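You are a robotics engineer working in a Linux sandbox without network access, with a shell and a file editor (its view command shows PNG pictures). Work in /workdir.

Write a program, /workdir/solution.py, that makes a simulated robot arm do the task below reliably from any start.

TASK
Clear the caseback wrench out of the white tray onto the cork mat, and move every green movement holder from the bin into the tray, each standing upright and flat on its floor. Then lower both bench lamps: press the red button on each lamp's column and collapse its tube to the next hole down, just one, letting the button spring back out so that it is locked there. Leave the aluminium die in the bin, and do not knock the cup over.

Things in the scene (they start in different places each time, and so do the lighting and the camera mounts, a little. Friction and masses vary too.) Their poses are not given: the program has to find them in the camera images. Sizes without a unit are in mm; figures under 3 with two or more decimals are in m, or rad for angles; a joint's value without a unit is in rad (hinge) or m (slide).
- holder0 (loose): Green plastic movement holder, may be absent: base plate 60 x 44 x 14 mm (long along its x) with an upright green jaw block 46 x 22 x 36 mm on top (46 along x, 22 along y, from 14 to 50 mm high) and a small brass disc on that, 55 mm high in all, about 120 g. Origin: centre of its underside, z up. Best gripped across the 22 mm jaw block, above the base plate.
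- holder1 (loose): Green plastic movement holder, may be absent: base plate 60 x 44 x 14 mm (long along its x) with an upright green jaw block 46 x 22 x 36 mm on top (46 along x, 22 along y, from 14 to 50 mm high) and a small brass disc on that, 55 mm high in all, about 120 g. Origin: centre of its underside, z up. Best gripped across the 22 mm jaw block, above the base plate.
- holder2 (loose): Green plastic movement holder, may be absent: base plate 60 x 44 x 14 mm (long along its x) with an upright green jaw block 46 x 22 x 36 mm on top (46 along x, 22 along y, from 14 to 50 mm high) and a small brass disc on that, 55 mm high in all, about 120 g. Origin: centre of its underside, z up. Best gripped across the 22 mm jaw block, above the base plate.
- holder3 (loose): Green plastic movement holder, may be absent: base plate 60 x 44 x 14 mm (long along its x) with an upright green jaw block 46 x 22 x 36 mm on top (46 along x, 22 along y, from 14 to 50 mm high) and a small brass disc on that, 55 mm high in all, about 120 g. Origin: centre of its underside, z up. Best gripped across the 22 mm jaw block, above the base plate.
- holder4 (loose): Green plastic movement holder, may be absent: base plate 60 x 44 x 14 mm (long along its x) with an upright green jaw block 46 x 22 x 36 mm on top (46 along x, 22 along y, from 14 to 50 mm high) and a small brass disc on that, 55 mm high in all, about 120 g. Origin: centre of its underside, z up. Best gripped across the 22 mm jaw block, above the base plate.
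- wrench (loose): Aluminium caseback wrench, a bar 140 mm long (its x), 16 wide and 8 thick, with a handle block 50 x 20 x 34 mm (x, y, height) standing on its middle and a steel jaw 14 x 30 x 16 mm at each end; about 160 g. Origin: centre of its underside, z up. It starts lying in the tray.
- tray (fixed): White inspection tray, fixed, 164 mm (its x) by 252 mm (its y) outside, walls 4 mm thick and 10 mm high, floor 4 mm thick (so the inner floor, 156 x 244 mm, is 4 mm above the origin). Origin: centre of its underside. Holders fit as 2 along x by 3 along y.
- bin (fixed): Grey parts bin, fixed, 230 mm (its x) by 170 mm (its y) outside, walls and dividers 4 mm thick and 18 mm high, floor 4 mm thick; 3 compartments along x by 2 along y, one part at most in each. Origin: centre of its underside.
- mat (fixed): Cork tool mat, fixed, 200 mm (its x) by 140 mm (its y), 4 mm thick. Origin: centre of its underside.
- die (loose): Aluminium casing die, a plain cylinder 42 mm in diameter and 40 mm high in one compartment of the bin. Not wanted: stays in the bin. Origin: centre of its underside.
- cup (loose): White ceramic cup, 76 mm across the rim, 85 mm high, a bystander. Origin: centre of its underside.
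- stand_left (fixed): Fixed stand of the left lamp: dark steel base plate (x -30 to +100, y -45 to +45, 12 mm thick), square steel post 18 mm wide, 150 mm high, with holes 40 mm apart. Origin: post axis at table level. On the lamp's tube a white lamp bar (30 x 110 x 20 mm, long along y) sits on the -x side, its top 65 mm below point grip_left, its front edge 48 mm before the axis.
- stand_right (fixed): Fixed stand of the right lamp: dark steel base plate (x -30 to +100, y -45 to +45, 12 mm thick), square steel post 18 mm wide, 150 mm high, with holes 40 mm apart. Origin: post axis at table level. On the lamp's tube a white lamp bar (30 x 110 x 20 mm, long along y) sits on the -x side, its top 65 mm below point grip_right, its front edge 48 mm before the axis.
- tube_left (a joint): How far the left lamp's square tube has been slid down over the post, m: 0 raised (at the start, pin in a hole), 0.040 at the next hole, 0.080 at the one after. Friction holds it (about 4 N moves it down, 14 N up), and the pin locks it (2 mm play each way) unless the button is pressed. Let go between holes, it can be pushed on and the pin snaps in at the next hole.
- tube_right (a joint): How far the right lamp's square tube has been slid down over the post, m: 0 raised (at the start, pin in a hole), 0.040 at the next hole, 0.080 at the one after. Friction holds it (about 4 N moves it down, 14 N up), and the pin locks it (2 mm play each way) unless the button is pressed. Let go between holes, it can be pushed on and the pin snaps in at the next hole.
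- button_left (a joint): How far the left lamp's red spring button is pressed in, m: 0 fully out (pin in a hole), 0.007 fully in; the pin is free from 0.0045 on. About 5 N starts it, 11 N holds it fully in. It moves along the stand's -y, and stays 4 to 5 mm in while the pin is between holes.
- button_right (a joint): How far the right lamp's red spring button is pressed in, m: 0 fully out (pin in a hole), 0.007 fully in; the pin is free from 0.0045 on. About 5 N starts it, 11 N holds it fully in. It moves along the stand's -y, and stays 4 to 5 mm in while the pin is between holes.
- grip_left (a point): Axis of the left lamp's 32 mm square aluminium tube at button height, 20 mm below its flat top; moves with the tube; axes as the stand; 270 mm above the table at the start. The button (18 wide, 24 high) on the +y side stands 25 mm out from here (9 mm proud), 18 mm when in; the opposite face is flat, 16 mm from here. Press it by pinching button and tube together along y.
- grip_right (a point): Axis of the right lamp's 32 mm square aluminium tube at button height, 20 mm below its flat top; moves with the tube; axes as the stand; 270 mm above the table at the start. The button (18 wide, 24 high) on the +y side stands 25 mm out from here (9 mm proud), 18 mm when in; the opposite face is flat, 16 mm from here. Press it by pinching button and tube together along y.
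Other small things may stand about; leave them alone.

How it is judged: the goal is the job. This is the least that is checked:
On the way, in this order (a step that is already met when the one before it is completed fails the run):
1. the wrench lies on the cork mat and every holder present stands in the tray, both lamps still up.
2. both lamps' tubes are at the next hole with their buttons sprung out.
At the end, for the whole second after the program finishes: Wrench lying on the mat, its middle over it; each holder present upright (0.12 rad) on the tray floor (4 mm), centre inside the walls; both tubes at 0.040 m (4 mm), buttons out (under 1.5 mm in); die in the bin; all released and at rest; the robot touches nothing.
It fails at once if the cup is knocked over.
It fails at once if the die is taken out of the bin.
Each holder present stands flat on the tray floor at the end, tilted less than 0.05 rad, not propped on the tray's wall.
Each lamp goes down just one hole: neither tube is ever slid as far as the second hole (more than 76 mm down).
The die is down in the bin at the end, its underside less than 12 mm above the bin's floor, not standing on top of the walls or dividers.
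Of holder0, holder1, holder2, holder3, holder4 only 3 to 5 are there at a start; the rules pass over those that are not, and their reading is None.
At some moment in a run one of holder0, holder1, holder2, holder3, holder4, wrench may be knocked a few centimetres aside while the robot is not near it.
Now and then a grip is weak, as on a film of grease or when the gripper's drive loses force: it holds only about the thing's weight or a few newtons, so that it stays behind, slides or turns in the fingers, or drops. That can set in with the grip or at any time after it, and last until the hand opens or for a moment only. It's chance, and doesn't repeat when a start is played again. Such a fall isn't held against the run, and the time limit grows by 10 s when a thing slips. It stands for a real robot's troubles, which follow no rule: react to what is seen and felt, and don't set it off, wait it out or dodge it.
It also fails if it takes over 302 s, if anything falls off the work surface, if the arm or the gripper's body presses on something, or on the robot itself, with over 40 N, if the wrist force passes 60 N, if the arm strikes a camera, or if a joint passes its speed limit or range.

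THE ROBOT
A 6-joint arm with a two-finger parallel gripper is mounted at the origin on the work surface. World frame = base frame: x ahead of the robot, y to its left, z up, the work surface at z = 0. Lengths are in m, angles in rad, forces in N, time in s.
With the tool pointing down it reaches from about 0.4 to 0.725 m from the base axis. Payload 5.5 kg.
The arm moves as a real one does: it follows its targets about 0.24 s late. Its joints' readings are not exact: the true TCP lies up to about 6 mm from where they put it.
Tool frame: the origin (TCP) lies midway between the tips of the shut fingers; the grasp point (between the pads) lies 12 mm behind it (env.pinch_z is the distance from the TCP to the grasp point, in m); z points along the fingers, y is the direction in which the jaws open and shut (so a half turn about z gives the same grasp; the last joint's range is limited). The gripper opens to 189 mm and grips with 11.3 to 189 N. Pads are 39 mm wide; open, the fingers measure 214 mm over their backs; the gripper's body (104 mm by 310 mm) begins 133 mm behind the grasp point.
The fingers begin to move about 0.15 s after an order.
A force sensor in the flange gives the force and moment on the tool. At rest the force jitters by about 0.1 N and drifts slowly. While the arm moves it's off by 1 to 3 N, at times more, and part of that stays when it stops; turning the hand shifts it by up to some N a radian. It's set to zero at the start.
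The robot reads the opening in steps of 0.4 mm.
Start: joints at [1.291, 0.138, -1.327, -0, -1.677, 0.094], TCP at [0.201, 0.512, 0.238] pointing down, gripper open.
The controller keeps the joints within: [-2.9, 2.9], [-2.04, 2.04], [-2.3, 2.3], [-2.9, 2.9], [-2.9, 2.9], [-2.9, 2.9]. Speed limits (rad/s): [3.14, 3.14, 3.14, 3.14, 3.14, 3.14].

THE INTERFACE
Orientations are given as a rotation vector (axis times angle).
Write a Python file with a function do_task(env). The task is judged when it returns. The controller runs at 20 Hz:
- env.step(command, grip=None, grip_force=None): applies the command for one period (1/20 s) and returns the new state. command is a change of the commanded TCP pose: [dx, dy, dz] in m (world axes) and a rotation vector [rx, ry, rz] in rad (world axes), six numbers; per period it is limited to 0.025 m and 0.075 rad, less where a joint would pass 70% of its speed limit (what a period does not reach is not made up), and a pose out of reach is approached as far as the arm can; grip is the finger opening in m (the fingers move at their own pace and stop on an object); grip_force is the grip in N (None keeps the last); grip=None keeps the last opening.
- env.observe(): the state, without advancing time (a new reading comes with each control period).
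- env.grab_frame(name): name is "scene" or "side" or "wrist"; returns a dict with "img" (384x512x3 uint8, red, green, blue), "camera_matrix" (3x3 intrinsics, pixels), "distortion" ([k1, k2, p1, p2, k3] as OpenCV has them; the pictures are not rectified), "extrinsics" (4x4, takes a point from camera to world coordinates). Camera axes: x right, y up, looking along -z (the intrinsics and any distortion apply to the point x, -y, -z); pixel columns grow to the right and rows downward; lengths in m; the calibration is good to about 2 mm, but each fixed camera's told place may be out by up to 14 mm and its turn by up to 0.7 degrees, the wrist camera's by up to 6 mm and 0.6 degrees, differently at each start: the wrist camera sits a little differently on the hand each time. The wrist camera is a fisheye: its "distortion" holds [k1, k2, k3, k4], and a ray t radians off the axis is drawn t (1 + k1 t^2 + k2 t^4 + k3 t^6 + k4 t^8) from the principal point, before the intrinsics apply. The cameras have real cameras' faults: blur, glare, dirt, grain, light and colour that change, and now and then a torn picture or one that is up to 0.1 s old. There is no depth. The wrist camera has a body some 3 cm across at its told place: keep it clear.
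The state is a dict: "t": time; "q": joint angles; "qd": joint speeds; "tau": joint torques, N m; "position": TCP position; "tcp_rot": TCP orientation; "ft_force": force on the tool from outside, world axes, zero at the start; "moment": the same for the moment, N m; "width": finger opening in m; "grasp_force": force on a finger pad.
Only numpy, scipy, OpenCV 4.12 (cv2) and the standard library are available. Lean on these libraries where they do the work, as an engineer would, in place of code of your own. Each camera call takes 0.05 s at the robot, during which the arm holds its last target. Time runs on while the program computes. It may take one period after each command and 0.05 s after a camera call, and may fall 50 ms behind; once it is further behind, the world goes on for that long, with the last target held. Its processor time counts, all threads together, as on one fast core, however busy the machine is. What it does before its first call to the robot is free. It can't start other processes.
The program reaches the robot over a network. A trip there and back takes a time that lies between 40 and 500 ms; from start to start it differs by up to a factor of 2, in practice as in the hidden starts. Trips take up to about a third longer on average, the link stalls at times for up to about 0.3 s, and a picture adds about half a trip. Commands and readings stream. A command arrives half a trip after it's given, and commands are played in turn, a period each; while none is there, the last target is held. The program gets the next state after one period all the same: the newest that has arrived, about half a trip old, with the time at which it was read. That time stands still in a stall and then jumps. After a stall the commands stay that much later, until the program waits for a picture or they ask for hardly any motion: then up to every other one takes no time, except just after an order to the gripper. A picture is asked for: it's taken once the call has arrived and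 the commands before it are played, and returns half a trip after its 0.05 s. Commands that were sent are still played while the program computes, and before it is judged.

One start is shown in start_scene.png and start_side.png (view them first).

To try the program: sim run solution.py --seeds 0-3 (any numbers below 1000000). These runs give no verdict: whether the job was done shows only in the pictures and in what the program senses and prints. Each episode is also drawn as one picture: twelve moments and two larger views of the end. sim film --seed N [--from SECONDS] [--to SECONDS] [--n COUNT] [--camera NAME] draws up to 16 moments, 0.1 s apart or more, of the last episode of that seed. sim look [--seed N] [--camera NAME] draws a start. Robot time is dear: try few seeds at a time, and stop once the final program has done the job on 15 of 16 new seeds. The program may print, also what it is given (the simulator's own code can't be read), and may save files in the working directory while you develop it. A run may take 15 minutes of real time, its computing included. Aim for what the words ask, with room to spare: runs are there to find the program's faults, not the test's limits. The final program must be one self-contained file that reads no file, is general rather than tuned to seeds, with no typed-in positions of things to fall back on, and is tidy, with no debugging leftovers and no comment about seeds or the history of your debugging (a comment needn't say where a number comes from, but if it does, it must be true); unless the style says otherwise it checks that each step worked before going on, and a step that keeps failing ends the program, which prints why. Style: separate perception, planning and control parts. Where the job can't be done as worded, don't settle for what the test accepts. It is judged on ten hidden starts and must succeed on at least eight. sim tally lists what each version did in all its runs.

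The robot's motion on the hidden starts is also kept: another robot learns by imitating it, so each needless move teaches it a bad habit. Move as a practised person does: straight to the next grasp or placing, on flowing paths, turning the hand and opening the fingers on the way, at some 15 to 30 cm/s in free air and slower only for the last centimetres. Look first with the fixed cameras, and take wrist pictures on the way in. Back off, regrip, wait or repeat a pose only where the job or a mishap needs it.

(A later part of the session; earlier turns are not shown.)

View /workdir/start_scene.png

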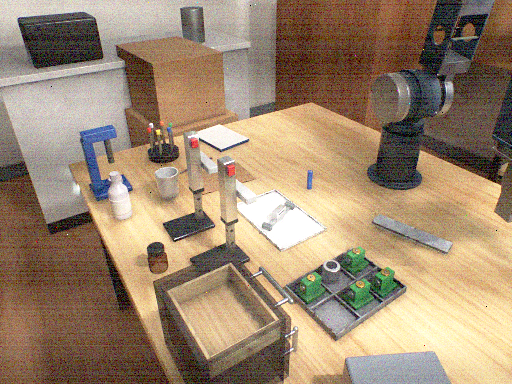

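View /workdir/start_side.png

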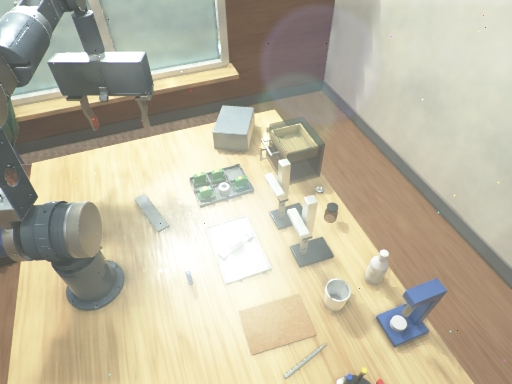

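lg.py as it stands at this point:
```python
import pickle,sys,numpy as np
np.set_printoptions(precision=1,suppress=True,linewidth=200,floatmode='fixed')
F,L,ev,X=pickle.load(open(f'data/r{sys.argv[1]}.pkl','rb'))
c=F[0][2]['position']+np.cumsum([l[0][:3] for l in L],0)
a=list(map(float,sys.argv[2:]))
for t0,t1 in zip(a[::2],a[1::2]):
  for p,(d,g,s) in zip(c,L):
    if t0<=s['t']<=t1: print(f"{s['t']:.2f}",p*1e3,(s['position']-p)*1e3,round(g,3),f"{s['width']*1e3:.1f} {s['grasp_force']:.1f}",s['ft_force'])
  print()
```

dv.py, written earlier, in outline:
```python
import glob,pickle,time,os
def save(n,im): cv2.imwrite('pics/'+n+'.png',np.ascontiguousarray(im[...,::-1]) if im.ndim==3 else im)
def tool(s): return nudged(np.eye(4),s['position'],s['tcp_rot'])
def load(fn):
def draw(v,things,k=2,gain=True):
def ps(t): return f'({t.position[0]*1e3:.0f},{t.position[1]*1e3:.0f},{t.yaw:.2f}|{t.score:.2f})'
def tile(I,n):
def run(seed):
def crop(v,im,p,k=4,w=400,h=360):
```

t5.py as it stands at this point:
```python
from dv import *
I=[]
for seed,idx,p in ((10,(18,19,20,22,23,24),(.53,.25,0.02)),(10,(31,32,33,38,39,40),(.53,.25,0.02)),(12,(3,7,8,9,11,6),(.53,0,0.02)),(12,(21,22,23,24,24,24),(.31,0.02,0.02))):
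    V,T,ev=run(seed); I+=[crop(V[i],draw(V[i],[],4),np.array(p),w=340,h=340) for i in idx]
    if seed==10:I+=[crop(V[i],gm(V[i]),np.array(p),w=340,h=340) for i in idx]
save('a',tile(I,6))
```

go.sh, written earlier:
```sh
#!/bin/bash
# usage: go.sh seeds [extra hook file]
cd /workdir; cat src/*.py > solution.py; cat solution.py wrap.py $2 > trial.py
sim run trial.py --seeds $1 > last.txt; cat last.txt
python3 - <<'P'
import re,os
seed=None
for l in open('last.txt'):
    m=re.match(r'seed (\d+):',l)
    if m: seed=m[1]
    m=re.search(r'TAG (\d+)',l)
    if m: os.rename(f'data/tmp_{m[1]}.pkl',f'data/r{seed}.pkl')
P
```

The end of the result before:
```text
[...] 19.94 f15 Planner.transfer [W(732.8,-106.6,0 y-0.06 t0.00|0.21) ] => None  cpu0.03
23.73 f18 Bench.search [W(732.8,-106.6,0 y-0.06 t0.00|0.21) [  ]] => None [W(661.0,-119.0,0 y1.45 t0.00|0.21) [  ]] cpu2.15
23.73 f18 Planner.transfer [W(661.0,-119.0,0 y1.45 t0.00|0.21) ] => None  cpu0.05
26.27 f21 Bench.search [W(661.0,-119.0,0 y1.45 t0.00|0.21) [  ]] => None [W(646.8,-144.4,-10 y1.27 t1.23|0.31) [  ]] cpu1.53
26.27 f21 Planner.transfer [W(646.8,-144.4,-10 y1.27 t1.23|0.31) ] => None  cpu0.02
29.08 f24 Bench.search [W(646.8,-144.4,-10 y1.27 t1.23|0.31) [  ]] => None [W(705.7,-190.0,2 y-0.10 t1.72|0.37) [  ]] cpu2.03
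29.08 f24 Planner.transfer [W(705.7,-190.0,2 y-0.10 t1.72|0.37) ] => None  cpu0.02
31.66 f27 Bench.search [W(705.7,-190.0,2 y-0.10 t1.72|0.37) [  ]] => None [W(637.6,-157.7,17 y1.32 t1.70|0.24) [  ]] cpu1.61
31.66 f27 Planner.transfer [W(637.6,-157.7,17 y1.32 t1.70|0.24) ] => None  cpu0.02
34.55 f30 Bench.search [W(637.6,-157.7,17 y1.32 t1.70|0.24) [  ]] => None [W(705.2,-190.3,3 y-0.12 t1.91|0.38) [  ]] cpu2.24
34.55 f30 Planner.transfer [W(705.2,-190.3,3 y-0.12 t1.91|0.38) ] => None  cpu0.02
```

```bash
cd /workdir; python3 lg.py L 29.3 29.6 31.2 32.3 17.6 18.1 24.0 25.7; python3 - <<'E'
import pickle,numpy as np
L=pickle.load(open('data/r10.pkl','rb'))[1]
print([(round(s['t'],2),s['ft_force'].round().tolist()) for c,g,s in L if np.linalg.norm(s['ft_force'])>27])
E
cat > t5.py <<'E'
from dv import *
V,T,ev=run(12); I=[draw(V[i],[],2)[150:700,150:850] for i in (4,5,6)]
V,T,ev=run(10); h=Thing(HOLDER,frame((.3728,-.0762,.016),-.25,0,1.72)); I+=[draw(V[i],T[:6]+[h],2)[150:700,150:850] for i in (21,22,23)]
V,T,ev=run('L'); I+=[cv2.getRectSubPix(draw(V[i],[],6),(700,550),tuple(map(float,V[i].project(np.array([.68,-.06,.22]))*6))) for i in (1,8,12)]
save('a',tile(I,3))
E
python3 t5.py
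```

View /workdir/pics/a.png

```text
29.30 [ 686.9 -183.1  254.3] [-0.6  0.3 -0.2] 0.0 73.3 0.0 [ 1.0  1.8 -0.6]
29.34 [ 686.9 -183.1  254.3] [-0.4  0.2 -0.1] 0.0 63.6 0.0 [ 1.4  1.7 -0.4]
29.40 [ 686.9 -183.1  254.3] [-0.3  0.3  0.1] 0.0 47.6 2.6 [ 1.4  5.4 -1.0]
29.46 [ 686.9 -183.1  254.3] [-0.1  0.6  0.1] 0.0 33.9 19.8 [ 1.0 10.9  0.2]
29.50 [ 686.9 -183.1  254.3] [-0.1  0.6  0.1] 0.0 33.9 20.0 [1.0 5.1 0.0]
29.56 [ 686.9 -183.1  254.3] [-0.1  0.6  0.0] 0.0 33.9 20.0 [ 0.8  5.2 -0.3]

31.25 [ 686.8 -182.5  216.7] [ 0.5 -0.1  2.5] 0.0 33.9 20.0 [-18.1   8.4   4.1]
31.31 [ 686.8 -182.5  216.7] [ 0.5 -0.1  2.4] 0.0 33.9 20.0 [-18.0   8.3   3.8]
31.35 [ 686.8 -182.5  216.6] [ 0.5 -0.1  2.3] 0.0 33.9 20.0 [-18.0   8.1   4.2]
31.39 [ 686.8 -182.5  216.6] [ 0.5 -0.1  2.2] 0.0 33.9 20.0 [-18.4   8.5   4.0]
31.46 [ 686.8 -182.5  216.6] [ 0.5 -0.1  2.1] 0.043 33.9 20.0 [-17.9   8.2   4.0]
31.51 [ 686.8 -182.5  216.6] [ 0.5 -0.1  1.9] 0.043 33.9 20.0 [-17.9   8.7   4.6]
31.56 [ 686.8 -182.5  216.6] [ 0.5 -0.1  1.8] 0.043 33.9 20.0 [-17.8   8.3   4.3]
31.61 [ 686.8 -182.5  216.6] [ 0.5 -0.1  1.8] 0.043 33.9 20.0 [-18.2   8.3   4.1]
31.65 [ 686.8 -182.5  216.6] [ 0.5 -0.1  1.7] 0.043 33.9 20.0 [-17.9   8.3   4.2]
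31.72 [ 686.8 -182.5  216.6] [ 0.6 -0.1  1.6] 0.043 34.3 5.3 [-10.6  11.9  -0.0]
31.76 [ 686.8 -182.5  216.6] [ 1.8 -0.1  1.8] 0.043 39.4 4.2 [-4.9 10.0 -1.7]
31.80 [ 686.8 -182.5  216.6] [ 2.6 -0.2  2.0] 0.043 41.7 2.5 [-1.5  7.5 -2.8]
31.86 [ 686.8 -182.5  216.6] [ 3.2 -0.4  2.1] 0.043 42.9 1.6 [-1.0  4.8 -0.7]
31.91 [ 686.8 -182.5  216.6] [ 3.4 -0.5  2.2] 0.043 43.3 1.3 [-0.6  4.4 -0.9]
31.96 [ 686.8 -182.5  216.6] [ 3.4 -0.5  2.1] 0.043 43.3 1.3 [1.8 4.3 1.3]
32.00 [ 686.8 -182.5  216.6] [ 3.3 -0.4  2.1] 0.08 43.7 1.3 [3.5 4.6 1.9]
32.06 [ 686.8 -182.5  216.6] [ 3.0 -0.4  1.9] 0.08 43.7 1.1 [3.3 3.7 1.4]
32.12 [ 686.8 -182.5  216.6] [ 2.4 -0.2  1.6] 0.08 43.7 0.8 [2.7 3.2 0.7]
32.16 [ 686.8 -182.5  216.6] [ 2.0 -0.2  1.4] 0.08 43.7 0.7 [2.6 3.6 0.6]
32.21 [ 686.8 -182.5  216.6] [ 1.6 -0.1  1.2] 0.08 43.7 0.5 [2.0 2.8 0.5]
32.25 [ 686.8 -182.5  216.6] [ 1.4 -0.1  1.0] 0.08 43.7 0.4 [2.0 2.5 0.8]

17.60 [681.2  44.8 217.7] [0.2 0.1 2.3] 0.043 33.9 20.0 [-19.6  -1.6   4.1]
17.65 [681.2  44.8 217.7] [0.2 0.1 2.2] 0.043 33.9 20.0 [-19.7  -1.5   4.5]
17.65 [681.2  44.8 217.7] [0.2 0.1 2.2] 0.043 33.9 20.0 [-19.7  -1.5   4.5]
17.75 [681.2  44.8 217.7] [1.7 0.7 2.4] 0.043 38.2 4.1 [-1.9  9.1 -1.5]
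17.81 [681.2  44.8 217.7] [3.5 0.9 2.8] 0.043 42.1 0.0 [ 1.5  1.5 -0.1]
17.86 [681.2  44.8 217.7] [3.7 1.0 2.8] 0.043 42.9 0.0 [1.0 2.0 0.5]
17.90 [681.2  44.8 217.7] [3.4 0.9 2.3] 0.043 43.3 0.0 [0.9 2.0 0.3]
17.95 [681.2  44.8 217.7] [2.8 0.8 1.6] 0.043 43.3 0.0 [ 0.9  1.9 -0.2]
18.01 [681.2  44.8 217.7] [2.1 0.7 1.2] 0.08 43.3 0.0 [1.1 1.7 0.3]
18.05 [681.2  44.8 217.7] [1.7 0.6 1.0] 0.08 43.7 0.0 [1.2 1.6 0.2]
18.06 [681.2  44.8 217.7] [1.6 0.6 0.9] 0.08 43.7 0.0 [1.6 1.9 0.4]
18.06 [681.2  44.8 217.7] [1.6 0.6 0.9] 0.08 43.7 0.0 [1.6 1.9 0.4]

24.05 [689.3  43.4 255.2] [0.2 0.1 3.5] 0.0 0.4 1.9 [ 1.4 -0.3  3.8]
24.10 [689.3  43.4 254.8] [0.2 0.0 3.7] 0.0 0.4 1.9 [ 1.1 -0.2  4.1]
24.15 [689.3  43.4 254.4] [0.1 0.1 3.9] 0.0 0.4 1.9 [ 1.2 -0.4  3.8]
24.20 [689.3  43.4 254.0] [0.2 0.0 4.0] 0.0 0.4 2.0 [ 1.2 -0.8  4.0]
24.25 [689.3  43.4 253.6] [0.1 0.1 4.1] 0.0 0.4 2.0 [ 1.4 -0.6  4.1]
24.30 [689.3  43.4 253.2] [0.2 0.0 4.2] 0.0 0.4 2.0 [ 1.5 -0.5  4.1]
24.36 [689.3  43.4 252.8] [0.2 0.1 4.3] 0.0 0.4 2.0 [ 1.8 -0.5  4.2]
24.39 [689.3  43.4 252.4] [0.2 0.1 4.4] 0.0 0.4 2.0 [ 1.9 -0.7  3.9]
24.43 [689.3  43.4 252.0] [0.1 0.0 4.5] 0.0 0.4 2.0 [ 2.0 -0.8  4.1]
24.50 [689.3  43.4 251.6] [0.2 0.1 4.5] 0.0 0.4 3.9 [ 1.0 -1.3  7.6]
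24.55 [689.3  43.4 251.2] [0.2 0.0 4.7] 0.0 0.4 5.1 [ 0.4 -1.2 10.5]
24.59 [689.3  43.4 250.8] [0.2 0.1 5.0] 0.0 0.4 6.2 [-0.6 -1.2 12.1]
24.65 [689.3  43.4 250.5] [0.2 0.1 5.3] 0.0 0.4 7.7 [-1.5 -1.4 15.5]
24.70 [689.2  43.0 257.6] [ 0.4  0.4 -2.0] 0.0 0.4 9.1 [-2.7 -1.7 18.2]
24.75 [689.2  43.0 257.6] [ 0.4  0.4 -2.1] 0.0 0.4 10.4 [-3.6 -1.8 20.8]
24.77 [689.2  43.0 257.6] [ 0.4  0.4 -2.2] 0.0 0.4 11.1 [-4.4 -1.3 22.1]
24.82 [689.2  43.0 257.6] [ 0.4  0.4 -2.3] 0.0 0.4 12.4 [-5.5 -1.7 24.9]
24.89 [689.2  43.0 257.6] [ 0.5  0.4 -2.4] 0.0 0.4 14.3 [-6.8 -1.7 28.6]
24.95 [689.2  43.0 257.6] [ 0.5  0.4 -2.6] 0.0 0.4 15.9 [-7.9 -1.5 31.5]
25.00 [689.2  43.0 257.6] [ 0.5  0.4 -2.6] 0.0 0.4 15.9 [-8.1 -1.5 31.3]
25.05 [689.2  43.0 257.6] [ 0.5  0.5 -2.6] 0.0 0.4 13.9 [-7.2 -1.7 27.9]
25.10 [689.2  43.0 257.6] [ 0.5  0.4 -2.6] 0.0 0.4 13.5 [-7.5  0.9 26.9]
25.14 [689.2  43.0 257.6] [ 0.5  0.4 -2.5] 0.0 0.4 13.3 [-7.4  1.5 26.9]
25.20 [689.2  43.0 257.6] [ 0.4  0.4 -2.5] 0.0 0.4 13.0 [-4.0  2.2 26.2]
25.25 [689.2  43.0 257.6] [ 0.4  0.3 -2.6] 0.0 0.4 13.1 [-1.8  2.2 26.0]
25.30 [689.2  43.0 257.6] [ 0.4  0.3 -2.5] 0.0 0.4 13.1 [-0.2  2.6 26.2]
25.35 [689.2  43.0 257.6] [ 0.4  0.4 -2.6] 0.0 0.4 13.1 [ 1.1  2.8 26.2]
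25.38 [689.2  43.0 257.6] [ 0.3  0.3 -2.6] 0.0 0.4 13.1 [ 1.1  2.9 26.0]
25.45 [689.2  43.0 257.6] [ 0.3  0.4 -2.6] 0.0 0.4 13.1 [ 2.0  3.0 26.1]
25.50 [689.2  43.0 257.6] [ 0.3  0.4 -2.6] 0.0 0.4 13.1 [ 2.5  2.8 26.0]
25.53 [689.2  43.0 257.6] [ 0.3  0.3 -2.5] 0.0 0.4 10.1 [ 3.1  2.3 20.5]
25.60 [689.2  43.0 257.6] [ 0.3  0.3 -2.5] 0.0 0.4 9.9 [ 3.3  2.5 19.7]
25.64 [689.2  43.0 257.6] [ 0.3  0.3 -2.5] 0.0 0.4 9.7 [ 3.4  2.3 19.4]
25.69 [689.2  43.0 257.6] [ 0.3  0.4 -2.5] 0.0 0.4 9.6 [ 3.8  2.5 19.3]

[(45.63, [-2.0, 1.0, 31.0]), (45.67, [-4.0, 1.0, 41.0]), (45.73, [-6.0, -0.0, 54.0]), (45.77, [-6.0, -0.0, 53.0]), (45.83, [-6.0, -0.0, 52.0]), (45.86, [-6.0, -0.0, 52.0]), (45.93, [-2.0, -1.0, 50.0]), (45.98, [-0.0, -1.0, 42.0]), (46.02, [1.0, -0.0, 37.0]), (46.07, [2.0, 0.0, 34.0]), (46.12, [3.0, -0.0, 32.0]), (46.17, [4.0, -0.0, 30.0]), (46.22, [4.0, -0.0, 29.0]), (46.28, [4.0, -0.0, 29.0]), (46.33, [4.0, -0.0, 28.0]), (46.38, [4.0, -0.0, 28.0]), (46.43, [4.0, -0.0, 28.0]), (46.48, [4.0, 0.0, 28.0]), (46.53, [4.0, -0.0, 28.0]), (46.58, [5.0, -0.0, 28.0]), (46.62, [5.0, -0.0, 28.0]), (46.68, [4.0, 0.0, 28.0]), (46.72, [5.0, -0.0, 27.0]), (46.78, [5.0, -0.0, 27.0])]
```

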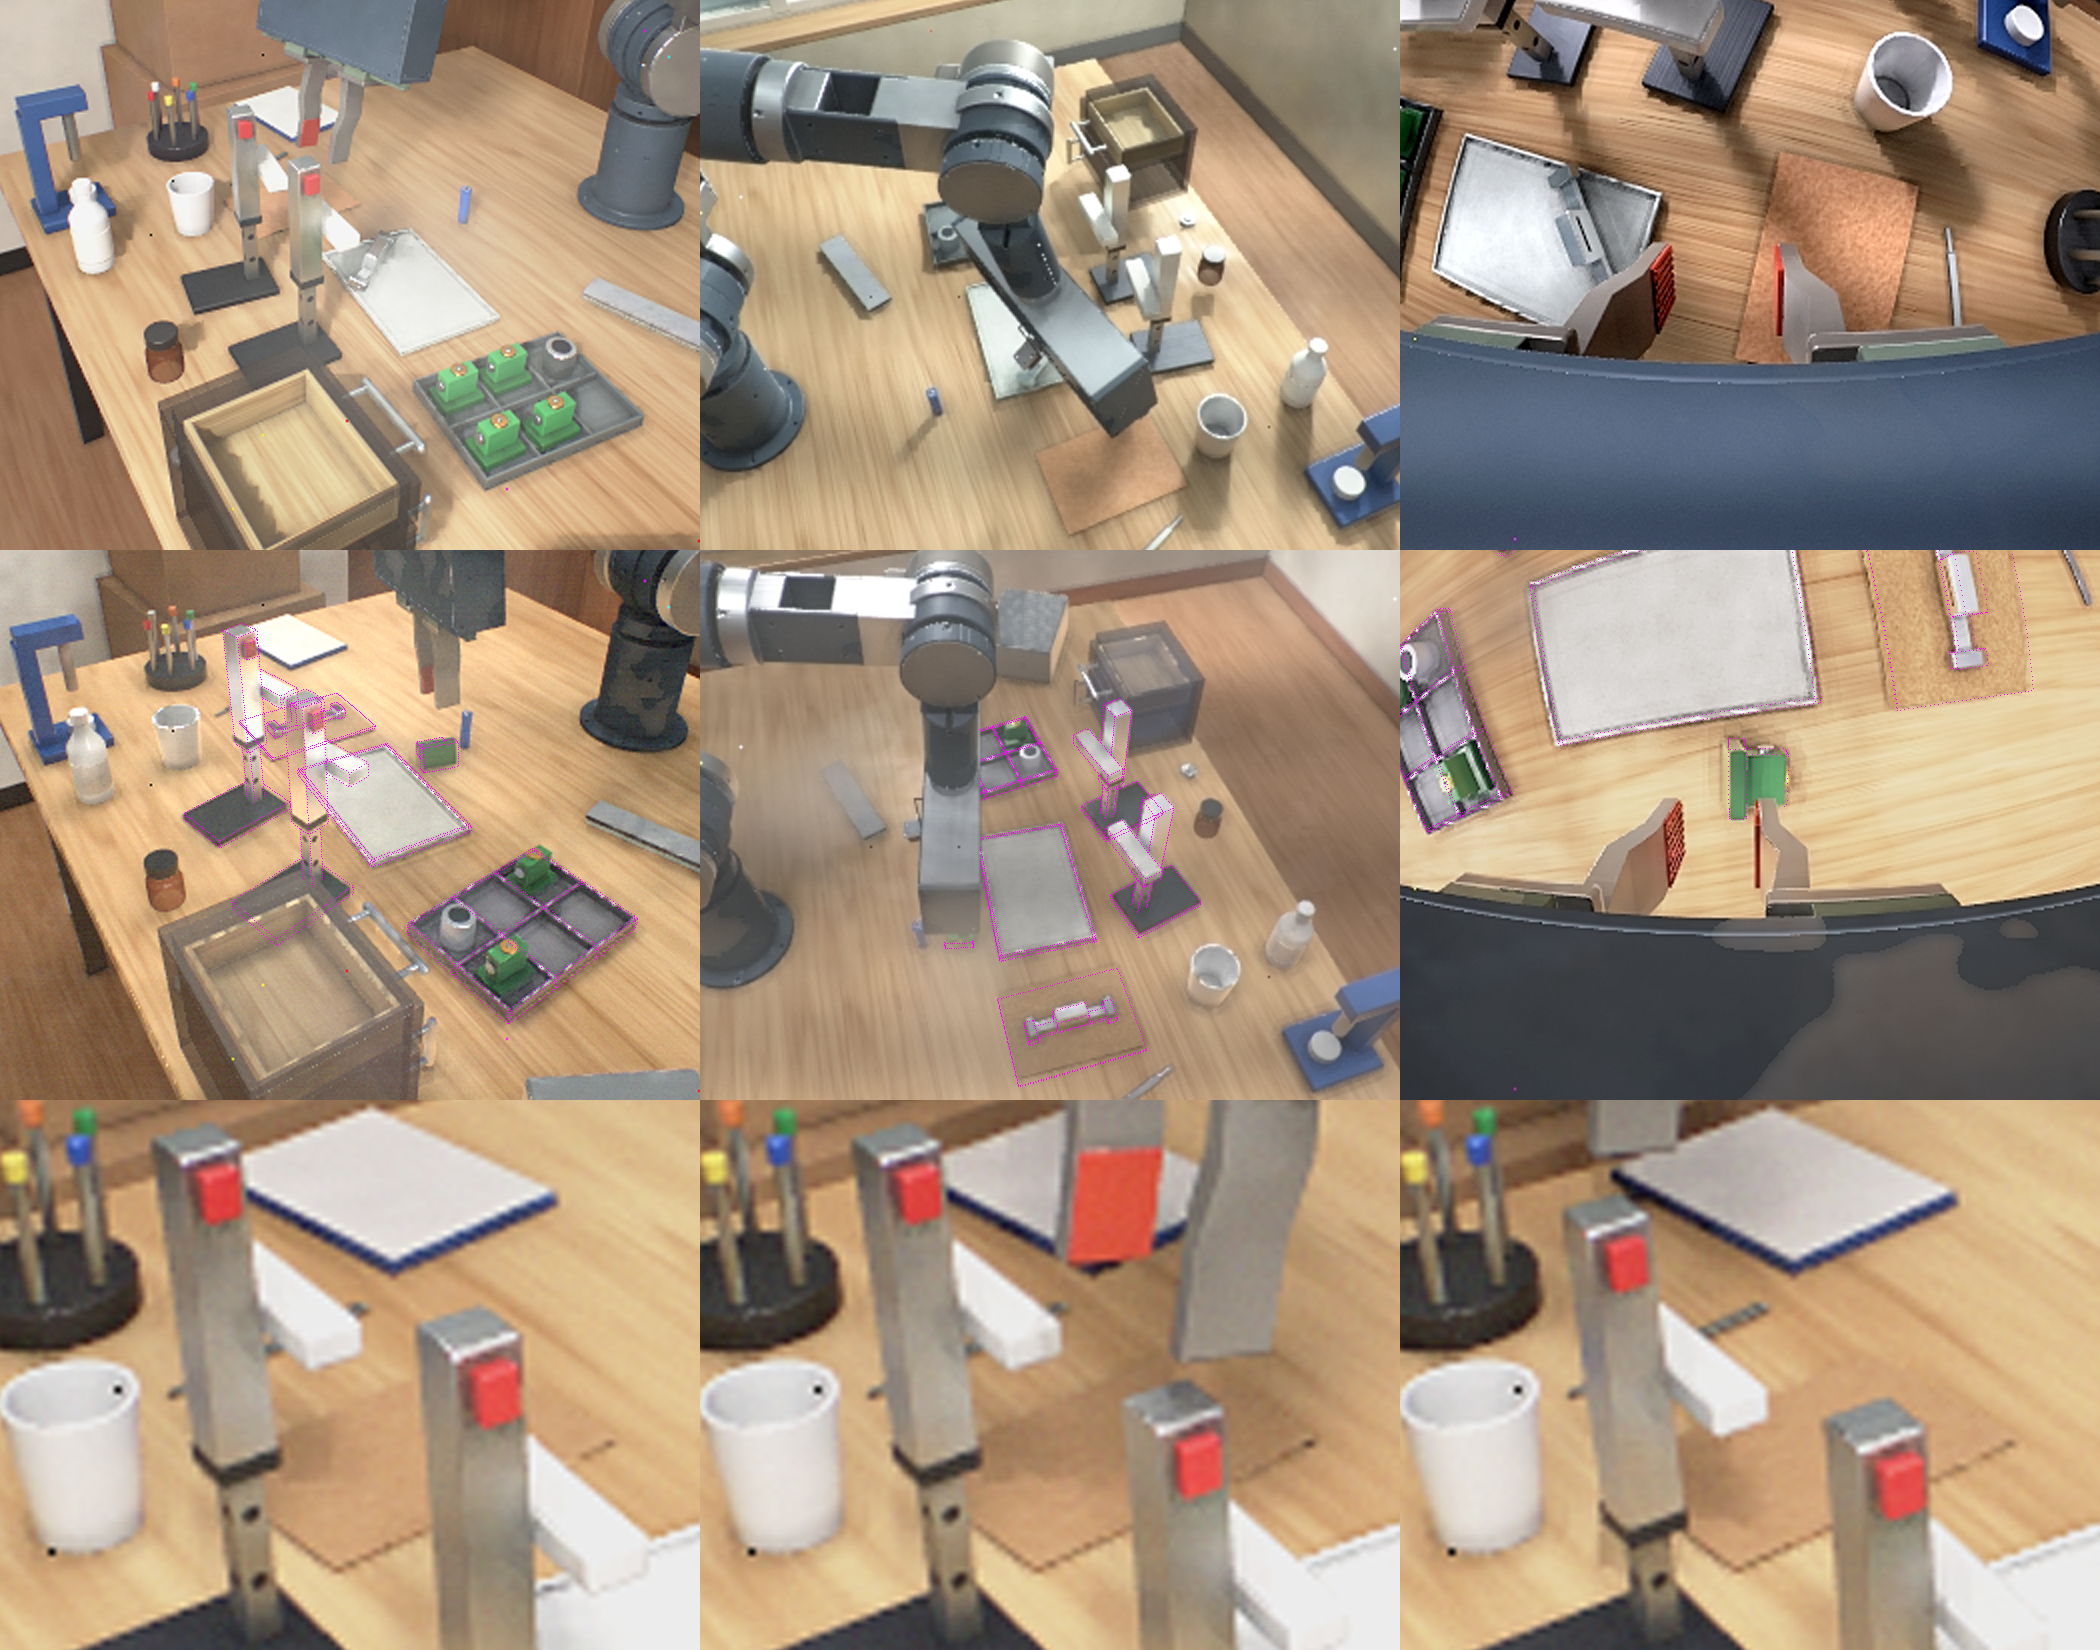

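```bash
cd /workdir && wc src/*.py && cat src/a_model.py src/b_view.py src/c_find.py
```

```bash
cd /workdir && cat src/d_bench.py
```

```bash
cd /workdir && cat src/e_plan.py
```

```bash
cd /workdir && cat src/f_ctl.py src/g_job.py
```

```bash
cd /workdir && cat go.sh wrap.py dv.py ed.py hook_drop.py hook_lamp.py ev.py; sim tally
```

```text
  251  1174  9382 src/a_model.py
  210  1094  9792 src/b_view.py
  201  1150  9796 src/c_find.py
  285  1539 14416 src/d_bench.py
  355  2158 18137 src/e_plan.py
  141   643  6059 src/f_ctl.py
  252  1078 11113 src/g_job.py
 1695  8836 78695 total
"""Tidy a watchmaker's bench: wrench to the mat, holders to the tray, both lamps one hole down.

The file has five parts:
  geometry    box models of the things and of the hand
  perception  fits those models to the camera pictures
  planning    chooses grasps, places and paths that keep the hand clear
  control     streams smooth motion, grips, and feels for contact
  the job     runs the steps in order, checks each one and recovers from mishaps
Units are m, rad, N and s.
"""
import math
from collections import Counter, deque
from copy import copy
from dataclasses import dataclass, replace
from functools import cache, cached_property
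from itertools import islice, product

import cv2
import numpy as np
from scipy import ndimage
from scipy.interpolate import BSpline
from scipy.optimize import least_squares, minimize
from scipy.spatial.transform import Rotation

cv2.setNumThreads(1)

PERIOD = 0.05
FREE_SPEED = 0.28
ACCELERATION = 0.7
CARRY_FORCE = 15.0       # firm, yet a part slides in the fingers before the wrist is overloaded
PINCH_FORCE = 20.0       # holds a lamp's button fully in
RELEASE_GAP = 0.022      # how much wider than a part the fingers open to let it go
LAMP_OPENING = 0.080
TRIES = 3                # pictures taken before a view is given up
ATTEMPTS = 9             # tries at one part or lamp before the job is given up
FIXED_CAMERAS = ("scene", "side")


class JobFailed(Exception):
    """A step cannot be done, or keeps failing."""


# ---------------------------------------------------------------------------------------------
# Geometry
# ---------------------------------------------------------------------------------------------

UP = np.array([0.0, 0.0, 1.0])
FLIP = np.diag([1.0, -1.0, -1.0, 1.0])


def frame(position=(0, 0, 0), yaw=0.0, pitch=0.0, roll=0.0):
    """Homogeneous transform from a position and z-y-x Euler angles."""
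    pose = np.eye(4)
    pose[:3, :3] = Rotation.from_euler("ZYX", [yaw, pitch, roll]).as_matrix()
    pose[:3, 3] = position
    return pose


def nudged(pose, shift=(0, 0, 0), turn=(0, 0, 0)):
    """The pose shifted, and turned about its own origin, both in its parent's axes."""
    out = pose.copy()
    out[:3, :3] = cv2.Rodrigues(np.array(turn, float))[0] @ pose[:3, :3]
    out[:3, 3] += shift
    return out


def to_world(pose, points):
    return np.asarray(points) @ pose[:3, :3].T + pose[:3, 3]


def to_local(pose, points):
    return (np.asarray(points) - pose[:3, 3]) @ pose[:3, :3]


def heading(pose):
    return math.atan2(pose[1, 0], pose[0, 0])


def tool_pose(state):
    return nudged(np.eye(4), state["position"], state["tcp_rot"])


def apart(first, second):
    """Horizontal distance between two points."""
    return math.hypot(first[0] - second[0], first[1] - second[1])


def raised(pose, height):
    return nudged(pose, height * UP)


def wrap(angle, period=2 * np.pi):
    return (angle + period / 2) % period - period / 2


def span(half, step):
    """Multiples of step from about -half to +half."""
    count = round(half / step)
    return np.arange(-count, count + 1) * step


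def block(size_x, size_y, z_from, z_to, x=0.0, y=0.0):
    """Lowest and highest corner of an axis-aligned box."""
    return (x - size_x / 2, y - size_y / 2, z_from), (x + size_x / 2, y + size_y / 2, z_to)


class Shape:
    """A rigid union of boxes."""

    def __init__(self, *boxes, spacing=0.008):
        self.low, self.high = np.array(boxes, float).transpose(1, 0, 2)
        self.spacing = spacing

    @cached_property
    def corners(self):
        """The eight corners of each box."""
        pick = np.array(list(product((False, True), repeat=3)))
        return np.where(pick, self.high[:, None], self.low[:, None])

    @cached_property
    def edges(self):
        """Points along the edges, a hair outside the boxes, and the edge direction at each."""
        points, directions = [], []
        for low, high in zip(self.low - 2e-4, self.high + 2e-4):
            for axis in range(3):
                count = round((high[axis] - low[axis]) / self.spacing - 0.1)
                ticks = list(zip(low, high))
                ticks[axis] = np.linspace(low[axis], high[axis], 2 * count + 1)[1::2]
                points += product(*ticks)
                directions += [np.eye(3)[axis]] * (4 * count)
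        return np.array(points), np.array(directions)


class Cylinder(Shape):
    """An upright cylinder: two crossed boxes for its bulk, and its top rim for edges."""

    def __init__(self, diameter, height):
        long, short = 0.85 * diameter, 0.5 * diameter
        super().__init__(block(long, short, 0, height), block(short, long, 0, height))
        angles = span(np.pi, np.pi / 12)[1:]
        outward = np.c_[np.cos(angles), np.sin(angles), 0 * angles]
        self.edges = outward * diameter / 2 + height * UP, np.cross(UP, outward)


@dataclass(eq=False)
class Thing:
    """A shape at a pose, with how well it matched the pictures."""

    shape: Shape
    pose: np.ndarray
    score: float = 0.0

    @property
    def position(self):
        return self.pose[:3, 3]

    @property
    def yaw(self):
        return heading(self.pose)

    @property
    def tilt(self):
        return np.arccos(np.clip(self.pose[2, 2], -1, 1))

    @property
    def corners(self):
        return to_world(self.pose, self.shape.corners)

    @property
    def middle(self):
        """Roughly the centre of mass of a loose thing."""
        return to_world(self.pose, 0.02 * UP)

    @property
    def points(self):
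        return to_world(self.pose, self.shape.edges[0])

    def room(self, points):
        """How far inside this thing's rectangular footprint the outermost of the points lies."""
        return (self.shape.high.max(0) - np.abs(to_local(self.pose, points)))[..., :2].min()

    def distance(self, points):
        """Distance from each point to the surface, negative inside."""
        local = to_local(self.pose, points)[..., None, :]
        gap = np.maximum(self.shape.low - local, local - self.shape.high)
        return (np.linalg.norm(np.maximum(gap, 0), axis=-1) + np.minimum(gap.max(-1), 0)).min(-1)

    def hides(self, eye, points):
        """Which of the points lie behind this thing, seen from the eye."""
        eye = to_local(self.pose, eye)
        rays = (to_local(self.pose, points) - eye).T[:, None] + 1e-12
        first = (self.shape.low - eye).T[..., None] / rays
        second = (self.shape.high - eye).T[..., None] / rays
        enter, leave = np.minimum(first, second).max(0), np.maximum(first, second).min(0)
        return ((enter < leave) & (enter < 1) & (enter > 0)).any(0)


def resting(shape, attitude, place, floor):
    """The pose with the given attitude whose middle is over a place and which touches a floor."""
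    thing = Thing(shape, attitude)
    return nudged(attitude, (*(place - thing.middle)[:2], floor - thing.corners[..., 2].min()))


def open_box(size_x, size_y, height, cells_x=1, cells_y=1):
    """A floor with 4 mm walls around and between its compartments."""
    along_x = np.linspace(-1, 1, cells_x + 1) * (size_x / 2 - 0.002)
    along_y = np.linspace(-1, 1, cells_y + 1) * (size_y / 2 - 0.002)
    return Shape(block(size_x - 0.008, size_y - 0.008, 0, FLOOR),
                 *[block(0.004, size_y, 0, height, x=x) for x in along_x],
                 *[block(size_x, 0.004, 0, height, y=y) for y in along_y], spacing=0.016)


def lamp_shape(drop):
    """Base plate, post, tube, lamp bar and button, with the tube slid down by drop."""
    grip = GRIP_HEIGHT - drop
    return Shape(block(0.130, 0.090, 0, 0.012, x=0.035),
                 block(0.018, 0.018, 0.012, 0.150),
                 block(0.032, 0.032, grip - 0.160, grip + TUBE_TOP),
                 block(0.030, 0.110, grip - 0.085, grip - 0.065, x=-0.033),
                 block(0.018, 0.009, grip - 0.012, grip + 0.012, y=0.0205))


@cache
def hand_shape(opening, margin=0.0):
    """Body, wrist, fingers and finger carriages in the tool frame, as the cameras see them."""
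    boxes = [block(0.076 + margin / 2, 0.310, -0.270, -0.145), block(0.07, 0.07, -0.480, -0.270)]
    for side in (-1, 1):
        for width, inner, outer, z_from, z_to in ((0.039, 0, 0.0125, -0.045, 0),
                                                  (0.042, 0.002, 0.026, -0.085, -0.045),
                                                  (0.046, 0.008, 0.032, -0.130, -0.085),
                                                  (0.074, 0.010, 0.110, -0.145, -0.128)):
            boxes.append(block(width + 2 * margin, outer - inner + 2 * margin, z_from, z_to,
                               y=side * (opening + inner + outer) / 2))
    return Shape(*boxes, spacing=0.014)


FLOOR = 0.004            # thickness of the mat and of the floors of tray and bin
GRIP_HEIGHT = 0.270      # height of a raised lamp's button
TUBE_TOP = 0.020         # from the button's centre to the top of the tube
HOLE_PITCH = 0.040

TRAY = open_box(0.164, 0.252, 0.010)
BIN = open_box(0.230, 0.170, 0.018, 3, 2)
MAT = Shape(block(0.200, 0.140, 0, FLOOR))
HOLDER = Shape(block(0.060, 0.044, 0, 0.014), block(0.046, 0.022, 0.014, 0.050))
WRENCH = Shape(block(0.112, 0.016, 0, 0.008), block(0.050, 0.020, 0.008, 0.042),
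               block(0.014, 0.030, 0, 0.016, x=-0.063), block(0.014, 0.030, 0, 0.016, x=0.063))
DIE = Cylinder(0.042, 0.040)
LAMP_UP = lamp_shape(0.0)


# ---------------------------------------------------------------------------------------------
# Perception
# ---------------------------------------------------------------------------------------------

BENCH_PIXELS = np.s_[110:230:2, 130:380:2]      # mostly bench top, for each of the cameras


def sample(image, pixels):
    """Bilinear look-up for a 2-D array of pixel positions; zero outside the image."""
    return cv2.remap(image, np.asarray(pixels, np.float32), None, cv2.INTER_LINEAR)


def greenness(excess, faintest):
    """How much each pixel looks like holder plastic, 0 to 1, judged by the greenest patch nearby."""
    level = cv2.blur(cv2.dilate(cv2.blur(excess, (5, 5)), np.ones((7, 7))), (5, 5))
    return np.clip(4 * excess / np.clip(level, faintest, 0.6) - 0.8, 0, 1).astype(np.float32)


class View:
    """One picture, with its camera's pose (OpenCV axes) and the hand as it was at the time."""

    def __init__(self, shot, pose, hand=None):
        self.image = shot["img"]
        self.matrix = np.asarray(shot["camera_matrix"], float)
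        self.distortion = np.asarray(shot["distortion"], float)
        self.fisheye = len(self.distortion) == 4
        self.pose = pose
        self.hand = hand

    @property
    def eye(self):
        return self.pose[:3, 3]

    def project(self, points):
        """Pixels of world points (OpenCV's projectors also work out Jacobians, which is slow)."""
        local = to_local(self.pose, points)
        flat, depth = local[..., :2], local[..., 2:]
        if self.fisheye:
            k1, k2, k3, k4 = self.distortion
            radius = np.hypot(flat[..., :1], flat[..., 1:]) + 1e-12
            angle = np.arctan2(radius, depth)
            sq = angle * angle
            flat = flat * (angle / radius * (1 + sq * (k1 + sq * (k2 + sq * (k3 + sq * k4)))))
        else:
            k1, k2, p1, p2, k3 = self.distortion
            flat = np.clip(flat / np.maximum(depth, 1e-3), -1, 1)
            x, y = flat[..., :1], flat[..., 1:]
            sq = x * x + y * y
            gain = 1 + sq * (k1 + sq * (k2 + sq * k3)) + 2 * (p1 * y + p2 * x)
            flat = flat * gain + sq * (p2, p1)
        return flat * self.matrix.diagonal()[:2] + self.matrix[:2, 2]

    def rays(self, pixels):
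        """World directions of pixels."""
        model = cv2.fisheye if self.fisheye else cv2
        flat = model.undistortPoints(np.array(pixels, float).reshape(-1, 1, 2),
                                     self.matrix, self.distortion)[:, 0]
        return np.c_[flat, np.ones(len(flat))] @ self.pose[:3, :3].T

    def at_height(self, pixels, height):
        """The world points at a given height that the pixels show."""
        rays = self.rays(pixels)
        return self.eye + rays * (height - self.eye[2]) / np.minimum(rays[:, 2:], -1e-3)

    def sees(self, points, things=()):
        """Which points are in the picture, and behind neither the hand nor the things."""
        pixels = self.project(points)
        seen = ((pixels > 2) & (pixels < np.array(self.image.shape[1::-1]) - 3)).all(-1)
        for thing in filter(None, (self.hand, *things)):
            seen &= ~thing.hides(self.eye, points)
        return seen

    def without(self, fixtures):
        """The same view with the edges of these things blanked out."""
        blank = np.zeros(self.image.shape[:2], np.uint8)
        for fixture in fixtures:
            for low, high in zip(fixture.shape.low, fixture.shape.high):
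                rim = [(low[0], low[1]), (low[0], high[1]), (high[0], high[1]), (high[0], low[1])]
                rim = np.linspace(rim, np.roll(rim, -1, 0), 8, axis=1).reshape(-1, 2)
                pixels = self.project(to_world(fixture.pose, np.c_[rim, np.full(len(rim), high[2])]))
                cv2.polylines(blank, [np.round(pixels).astype(np.int32)], True, 1, 3)
        view = copy(self)
        view.edge_field = self.edge_field * (1 - blank[..., None])
        return view

    @cached_property
    def colour(self):
        """Smoothed log colour, in which differences do not depend on the exposure."""
        smooth = cv2.GaussianBlur(self.image.astype(np.float32), (0, 0), 0.8)
        return np.log(smooth + np.float32(0.08 * np.percentile(smooth[::4, ::4], 90) + 1))

    @cached_property
    def edge_field(self):
        """Edge strength times the cosine and sine of twice its angle; blank on the hand."""
        mix = np.array([[0.33, 0.34, 0.33], [1.0, -1.0, 0.0], [0.5, 0.5, -1.0]])
        opponent = cv2.transform(self.colour, mix)
        dx, dy = (cv2.Scharr(opponent, -1, *order) / 32 for order in ((1, 0), (0, 1)))
        total = np.ones((1, 3))
        field = cv2.merge([cv2.transform(dx * dx - dy * dy, total),
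                           cv2.transform(2 * dx * dy, total)])
        energy = np.hypot(field[..., 0], field[..., 1]) + 1e-12
        grain = max(2 * float(np.median(energy[BENCH_PIXELS])), 4e-5)
        field *= (np.log1p(energy / grain) / 4 / energy)[..., None]
        if self.hand:
            rows, columns = energy.shape
            pixels = 4 * np.indices((columns // 4, rows // 4)).T + 1.5
            covered = self.hand.hides(self.eye, self.eye + 3 * self.rays(pixels))
            field[cv2.resize(np.float32(covered).reshape(pixels.shape[:2]), (columns, rows)) > 0.1] = 0
        return field

    @cached_property
    def green_excess(self):
        """Log ratio of green to the other colours, near zero for wood and for greys."""
        red, green, blue = cv2.split(self.colour)
        neutral = 0.6 * red + 0.4 * blue
        green = green - np.median((green - neutral)[BENCH_PIXELS])
        return np.clip(np.minimum(green - neutral, 2 * (green - np.maximum(red, blue)) + 0.1), 0, 1)

    @cached_property
    def green(self):
        return greenness(self.green_excess, 0.16)

    @cached_property
    def red(self):
        """Redness, scored so that wood and other browns stay near zero."""
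        red, green, blue = cv2.split(self.colour)
        return red - green - np.abs(green - blue)


class Outline:
    """The edges of a thing that one view can see, ready to be scored against the picture."""

    def __init__(self, thing, view, others=()):
        points, directions = thing.shape.edges
        world = to_world(thing.pose, points)
        facing = np.flatnonzero(~thing.hides(view.eye, world))
        seen = facing[view.sees(world[facing], others)]
        self.view, self.points = view, points[seen]
        tangent = (view.project(to_world(thing.pose, self.points + 1e-3 * directions[seen]))
                   - view.project(world[seen]))
        angle = 2 * np.arctan2(tangent[:, 1], tangent[:, 0])
        length = np.sqrt(np.linalg.norm(tangent, axis=1))
        share = np.sqrt(len(seen) / max(len(facing), 1)) * length / (length.sum() + 1e-9)
        self.weights = (-np.c_[np.cos(angle), np.sin(angle)] * share[:, None]).ravel()
        self.weights = self.weights.astype(np.float32)

    def score(self, pose):
        if not len(self.points):
            return 0.0
        pixels = self.view.project(to_world(pose, self.points))
        return float(sample(self.view.edge_field, pixels[None]).ravel() @ self.weights)

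    def scores(self, pose, shifts):
        """The score for each of many small horizontal shifts of the pose."""
        if not len(self.points):
            return np.zeros(len(shifts))
        probes = np.array([[0, 0, 0], [1e-3, 0, 0], [0, 1e-3, 0]])
        basis = self.view.project(to_world(pose, self.points) + probes[:, None]).reshape(3, -1)
        basis[1:] = (basis[1:] - basis[0]) / 1e-3
        pixels = np.c_[np.ones(len(shifts)), shifts].astype(np.float32) @ basis.astype(np.float32)
        found = sample(self.view.edge_field, pixels.reshape(len(shifts), -1, 2))
        return found.reshape(len(shifts), -1) @ self.weights


PLANAR = np.diag([0.002, 0.002, 0, 0, 0, 0.04])[[0, 1, 5]]
SPATIAL = np.diag([0.004, 0.004, 0.005, 0.15, 0.15, 0.15])


def climb(score, pose, moves, effort=40):
    """The nearby pose with the best score, and that score; moves are the first steps to try."""
    def moved(amounts):
        change = amounts @ moves
        return nudged(pose, change[:3], change[3:])

    count = len(moves)
    options = {"initial_simplex": np.eye(count + 1, count, -1), "xatol": 0.08, "fatol": np.inf,
               "maxfev": effort * count}
    best = minimize(lambda amounts: -score(moved(amounts)), np.zeros(count),
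                    method="Nelder-Mead", options=options)
    return moved(best.x), -best.fun


def polish_edges(thing, views, others=(), moves=PLANAR):
    """Settle a nearly right pose on to the pictures' edges."""
    outlines = [Outline(thing, view, others) for view in views]
    return Thing(thing.shape, *climb(lambda pose: sum(o.score(pose) for o in outlines) / len(views),
                                     thing.pose, moves))


def match_edges(guesses, views, reach, others=()):
    """The pose that fits the pictures' edges best within reach (in x and y) of any guess."""
    shifts = np.array(list(product(span(reach, 0.003), repeat=2)))
    found = []
    for guess in guesses:
        scores = sum(Outline(guess, view, others).scores(guess.pose, shifts) for view in views)
        best = scores.argmax()
        found.append(Thing(guess.shape, nudged(guess.pose, (*shifts[best], 0)), scores[best]))
    found.sort(key=lambda thing: -thing.score)
    return best_of(polish_edges(thing, views, others) for thing in found[:1 + len(found) // 40])


def best_of(things):
    return max(things, key=lambda thing: thing.score)


def turned(thing, half, step=0.06):
    """Copies of a thing turned about the vertical by up to half each way."""
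    return [replace(thing, pose=nudged(thing.pose, turn=angle * UP)) for angle in span(half, step)]


def within_reach(points, near=0.36, far=0.68):
    radius = np.hypot(points[..., 0], points[..., 1])
    return (radius > near) & (radius < far) & (points[..., 0] > 0.1)


def peaks(score, allowed, apart, count):
    """Indices of the highest local maxima of a map."""
    tops = np.argwhere((score == ndimage.maximum_filter(score, apart)) & allowed)
    return sorted(map(tuple, tops), key=lambda top: -score[top])[:count]


def find_rectangles(view, tint, shape, taken):
    """Guesses for a flat rectangle whose colour steps by the given tint along all four sides."""
    cell = 0.006
    x, y = np.meshgrid(span(0.8, cell), span(0.8, cell), indexing="ij")
    grid = np.dstack([x, y, np.full_like(x, FLOOR)])
    feature = cv2.GaussianBlur(view.colour @ np.float32(tint), (0, 0), 1)
    plan = sample(feature, np.clip(view.project(grid), 0, np.array(feature.shape[::-1]) - 1))
    cells = np.round(shape.high.max(0) / cell).astype(int)
    yaws, scores = span(np.pi / 2, np.pi / 36)[1:], []
    muted = np.zeros_like(plan)
    for thing in taken:
        outline = (thing.corners.reshape(-1, 3)[:, 1::-1] / cell + len(plan) // 2).astype(np.int32)
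        cv2.fillConvexPoly(muted, cv2.convexHull(outline), 1)
    muted = cv2.dilate(muted, np.ones((7, 7)))
    for yaw in yaws:
        spin = cv2.getRotationMatrix2D((len(plan) // 2,) * 2, -np.degrees(yaw), 1)
        slopes = np.gradient(cv2.warpAffine(plan, spin, plan.shape))
        energy = slopes[0] ** 2 + slopes[1] ** 2 + 0.015 ** 2 + cv2.warpAffine(muted, spin, plan.shape)
        sides = []
        for axis, window in enumerate(((2 * cells[1] - 1, 1), (1, 2 * cells[0] - 1))):
            step = cv2.blur(slopes[axis] * np.abs(slopes[axis]) / energy, window)
            sides += [sign * np.roll(step, sign * cells[axis], axis) for sign in (-1, 1)]
        scores.append(cv2.warpAffine(np.minimum.reduce(sides) + sum(sides), spin, plan.shape,
                                     flags=cv2.WARP_INVERSE_MAP))
    scores, allowed = np.array(scores), within_reach(grid)
    for thing in taken:
        allowed &= np.linalg.norm(grid - thing.position, axis=-1) > 0.15
    return [Thing(shape, frame((x[i, j], y[i, j], 0), yaws[scores[:, i, j].argmax()]))
            for i, j in peaks(scores.max(0), allowed, 15, 3)]


# How each fixture's log red, green and blue set it off from the wood: whiter, darker, browner.
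TINTS = {TRAY: (-0.6, 0, 1), BIN: (-1, 0, 0.5), MAT: (1.4, -1.4, -0.6)}


def rim_contrast(fixture, view, others=()):
    """The step in tint across a fixture's outline that most of the visible outline reaches."""
    half = fixture.shape.high.max(0)
    inner, outer = [], []
    for axis, sign, along in product((0, 1), (-1, 1), np.linspace(-0.85, 0.85, 10)):
        normal = sign * np.eye(3)[axis]
        point = half * (normal + along * np.eye(3)[1 - axis] + UP / 2)
        inner.append(point - 0.012 * normal)
        outer.append(point + 0.016 * normal)
    points = to_world(fixture.pose, [inner, outer])
    seen = view.sees(points[0], others) & view.sees(points[1], others)
    if seen.mean() < 0.4:
        return 0.0
    inside, outside = sample(view.colour, view.project(points)) @ TINTS[fixture.shape]
    return float(np.percentile((inside - outside)[seen], 25))


def fixture_score(fit, view, others):
    """A fit's edge score, marked down unless its colour is right too."""
    return min(fit.score, 0.25 * fit.score + 4 * rim_contrast(fit, view, others))


def find_fixture(shape, views, taken):
    """The tray, bin or mat, from the first view that shows it plainly, or else the best guess."""
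    found = []
    for view in views:
        for guess in find_rectangles(view, TINTS[shape], shape, taken):
            fit = match_edges(turned(guess, 0.06), [view], 0.012, taken)
            fit.score = fixture_score(fit, view, taken)
            if fit.score > 0.3:
                return fit
            found.append(fit)
    return best_of(found)


def find_lamps(scene, side):
    """Both lamps, left one first: red spots in one view, confirmed by outline in both."""
    spots = cv2.GaussianBlur(scene.red, (0, 0), 2.5) - cv2.GaussianBlur(scene.red, (0, 0), 7)
    found = []
    for row, column in peaks(spots, spots > 0.02, 15, 25):
        button = scene.at_height((column, row), GRIP_HEIGHT)[0]
        if not within_reach(button, far=0.78):
            continue
        guess = Thing(LAMP_UP, frame(button - (0, 0.021, GRIP_HEIGHT)))
        first = match_edges(turned(guess, 0.5, 0.1), [scene], 0.018)
        second = match_edges(turned(first, 0.1, 0.1), [side], 0.045)
        if all(np.linalg.norm(first.position - lamp.position) > 0.1 or lamp.score < 0.2
               for lamp in found):
            pose = frame((first.position + second.position) / 2, best_of([first, second]).yaw)
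            found.append(Thing(LAMP_UP, pose, (first.score + second.score) / 2))
        if sum(lamp.score > 0.3 for lamp in found) == 2:
            break
    lamps = sorted(found, key=lambda lamp: -lamp.score)[:2]
    return sorted(lamps, key=lambda lamp: -lamp.position[1])


def find_wrench(views, centres, reach, others):
    """The wrench lying flat at any angle, within reach of one of the centres."""
    guesses = [Thing(WRENCH, frame(centre, yaw))
               for centre in centres for yaw in span(np.pi / 2, np.pi / 32)[1:]]
    return match_edges(guesses, views, reach, others)


def find_pads(view, tool, opening):
    """The tool frame as the wrist camera sees it, from the two finger pads."""
    pads = Shape(*[block(0.037, 0.002, -0.047, -0.006, x=0.001, y=side * (opening / 2 + 0.001))
                   for side in (-1, 1)], spacing=0.003)
    guesses = [Thing(pads, nudged(tool, rise * UP)) for rise in span(0.006, 0.003)]
    moves = np.diag([0.001, 0.001, 0.002, 0, 0, 0.005])[[0, 1, 2, 5]]
    return polish_edges(match_edges(guesses, [view], 0.009), [view], moves=moves)


def register(view, pairs):
    """The camera pose at which each thing as this view saw it coincides with its known pose."""
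    points = np.vstack([known.corners.reshape(-1, 3)[:24] for _, known in pairs])
    pixels = view.project(np.vstack([seen.corners.reshape(-1, 3)[:24] for seen, _ in pairs]))
    scale = np.repeat([0.010, 0.009], 3)

    def camera(change):
        return nudged(view.pose, *np.split(change * scale, 2))

    def misfit(change):
        as_told = to_world(view.pose, to_local(camera(change), points))
        return np.r_[(view.project(as_told) - pixels).ravel(), change]

    return camera(least_squares(misfit, np.zeros(6), loss="soft_l1", xtol=1e-3).x)


DISC = [(0.012 * np.cos(angle), 0.012 * np.sin(angle), height)
        for angle in span(np.pi, np.pi / 5)[1:] for height in (0.050, 0.054)]
HOLDER_POINTS = np.vstack([*(HOLDER.corners * (0.97, 0.96, 0.99)), DISC])      # edges look rounded


def paint_holder(canvas, view, pose, corner=(0, 0), zoom=1, disc=1, lowest=0.0):
    """Draw a holder's silhouette above a height with ones, and its brass disc with the value disc."""
    points = to_world(pose, HOLDER_POINTS)
    points[:, 2] = np.clip(lowest, points[:, 2], points[:, 2] + 0.008)
    pixels = (view.project(points) - corner + 0.5) * zoom - 0.5
    pixels = np.round(16 * pixels).astype(np.int32)
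    parts = [(pixels[:8], 1), (pixels[8:16], 1)]
    if to_local(pose, view.eye)[2] > 0.05:
        parts.append((pixels[16:], disc))
    for part, value in parts:
        cv2.fillConvexPoly(canvas, cv2.convexHull(part), value, shift=4)
    return canvas


class Silhouette:
    """The green around one place in a view, less what is hidden or belongs to other holders."""

    def __init__(self, view, centre, holders, others, lowest):
        self.view, self.lowest = view, lowest
        scale = view.matrix[0, 0] / np.linalg.norm(centre - view.eye)
        half = int(0.07 * scale)
        self.zoom = int(np.clip(round(1300 / scale), 1, 5))
        self.corner = np.round(view.project(centre)) - half
        pixels = self.corner + np.indices((2 * half, 2 * half)).T
        seen = view.sees(view.at_height(pixels[::2, ::2], centre[2]), others)
        size = (2 * half * self.zoom,) * 2
        claimed = np.zeros(size, np.float32)
        for holder in holders:
            paint_holder(claimed, view, holder.pose, self.corner, self.zoom)
        self.open = cv2.resize(seen.reshape(half, half).astype(np.float32), size) * (1 - claimed)
        excess = sample(view.green_excess, pixels)
        ground = min(np.percentile(excess, 40), 0.06)
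        self.clarity = float(np.clip((np.percentile(excess, 97) - ground) / 0.25, 0.1, 1))
        green = greenness(excess - np.float32(ground), max(0.06, 0.16 * self.clarity))
        self.gain = (2 * cv2.resize(green, size) - 1) * self.open

    def mask(self, pose):
        return paint_holder(np.zeros_like(self.gain), self.view, pose, self.corner, self.zoom,
                            disc=0, lowest=self.lowest)

    def score(self, pose):
        """Green minus other pixels within the silhouette, marked down for glare."""
        return self.clarity * float(np.vdot(self.mask(pose), self.gain))

    def area(self, pose):
        return self.clarity * float(np.vdot(self.mask(pose), self.open))

    def visible(self, pose):
        """The share of the holder that shows, marked down for glare."""
        return self.area(pose) / (self.mask(pose).sum() + 1)


def green_gain(pose, silhouettes):
    return sum(silhouette.score(pose) for silhouette in silhouettes)


def fit_holder(pose, silhouettes, moves=2 * PLANAR, effort=25):
    """The holder near a pose; its score is 1 if all of it that can be seen is green."""
    pose, gain = climb(lambda pose: green_gain(pose, silhouettes), pose, moves, effort)
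    return Thing(HOLDER, pose, gain / (sum(s.area(pose) for s in silhouettes) + 100))
```

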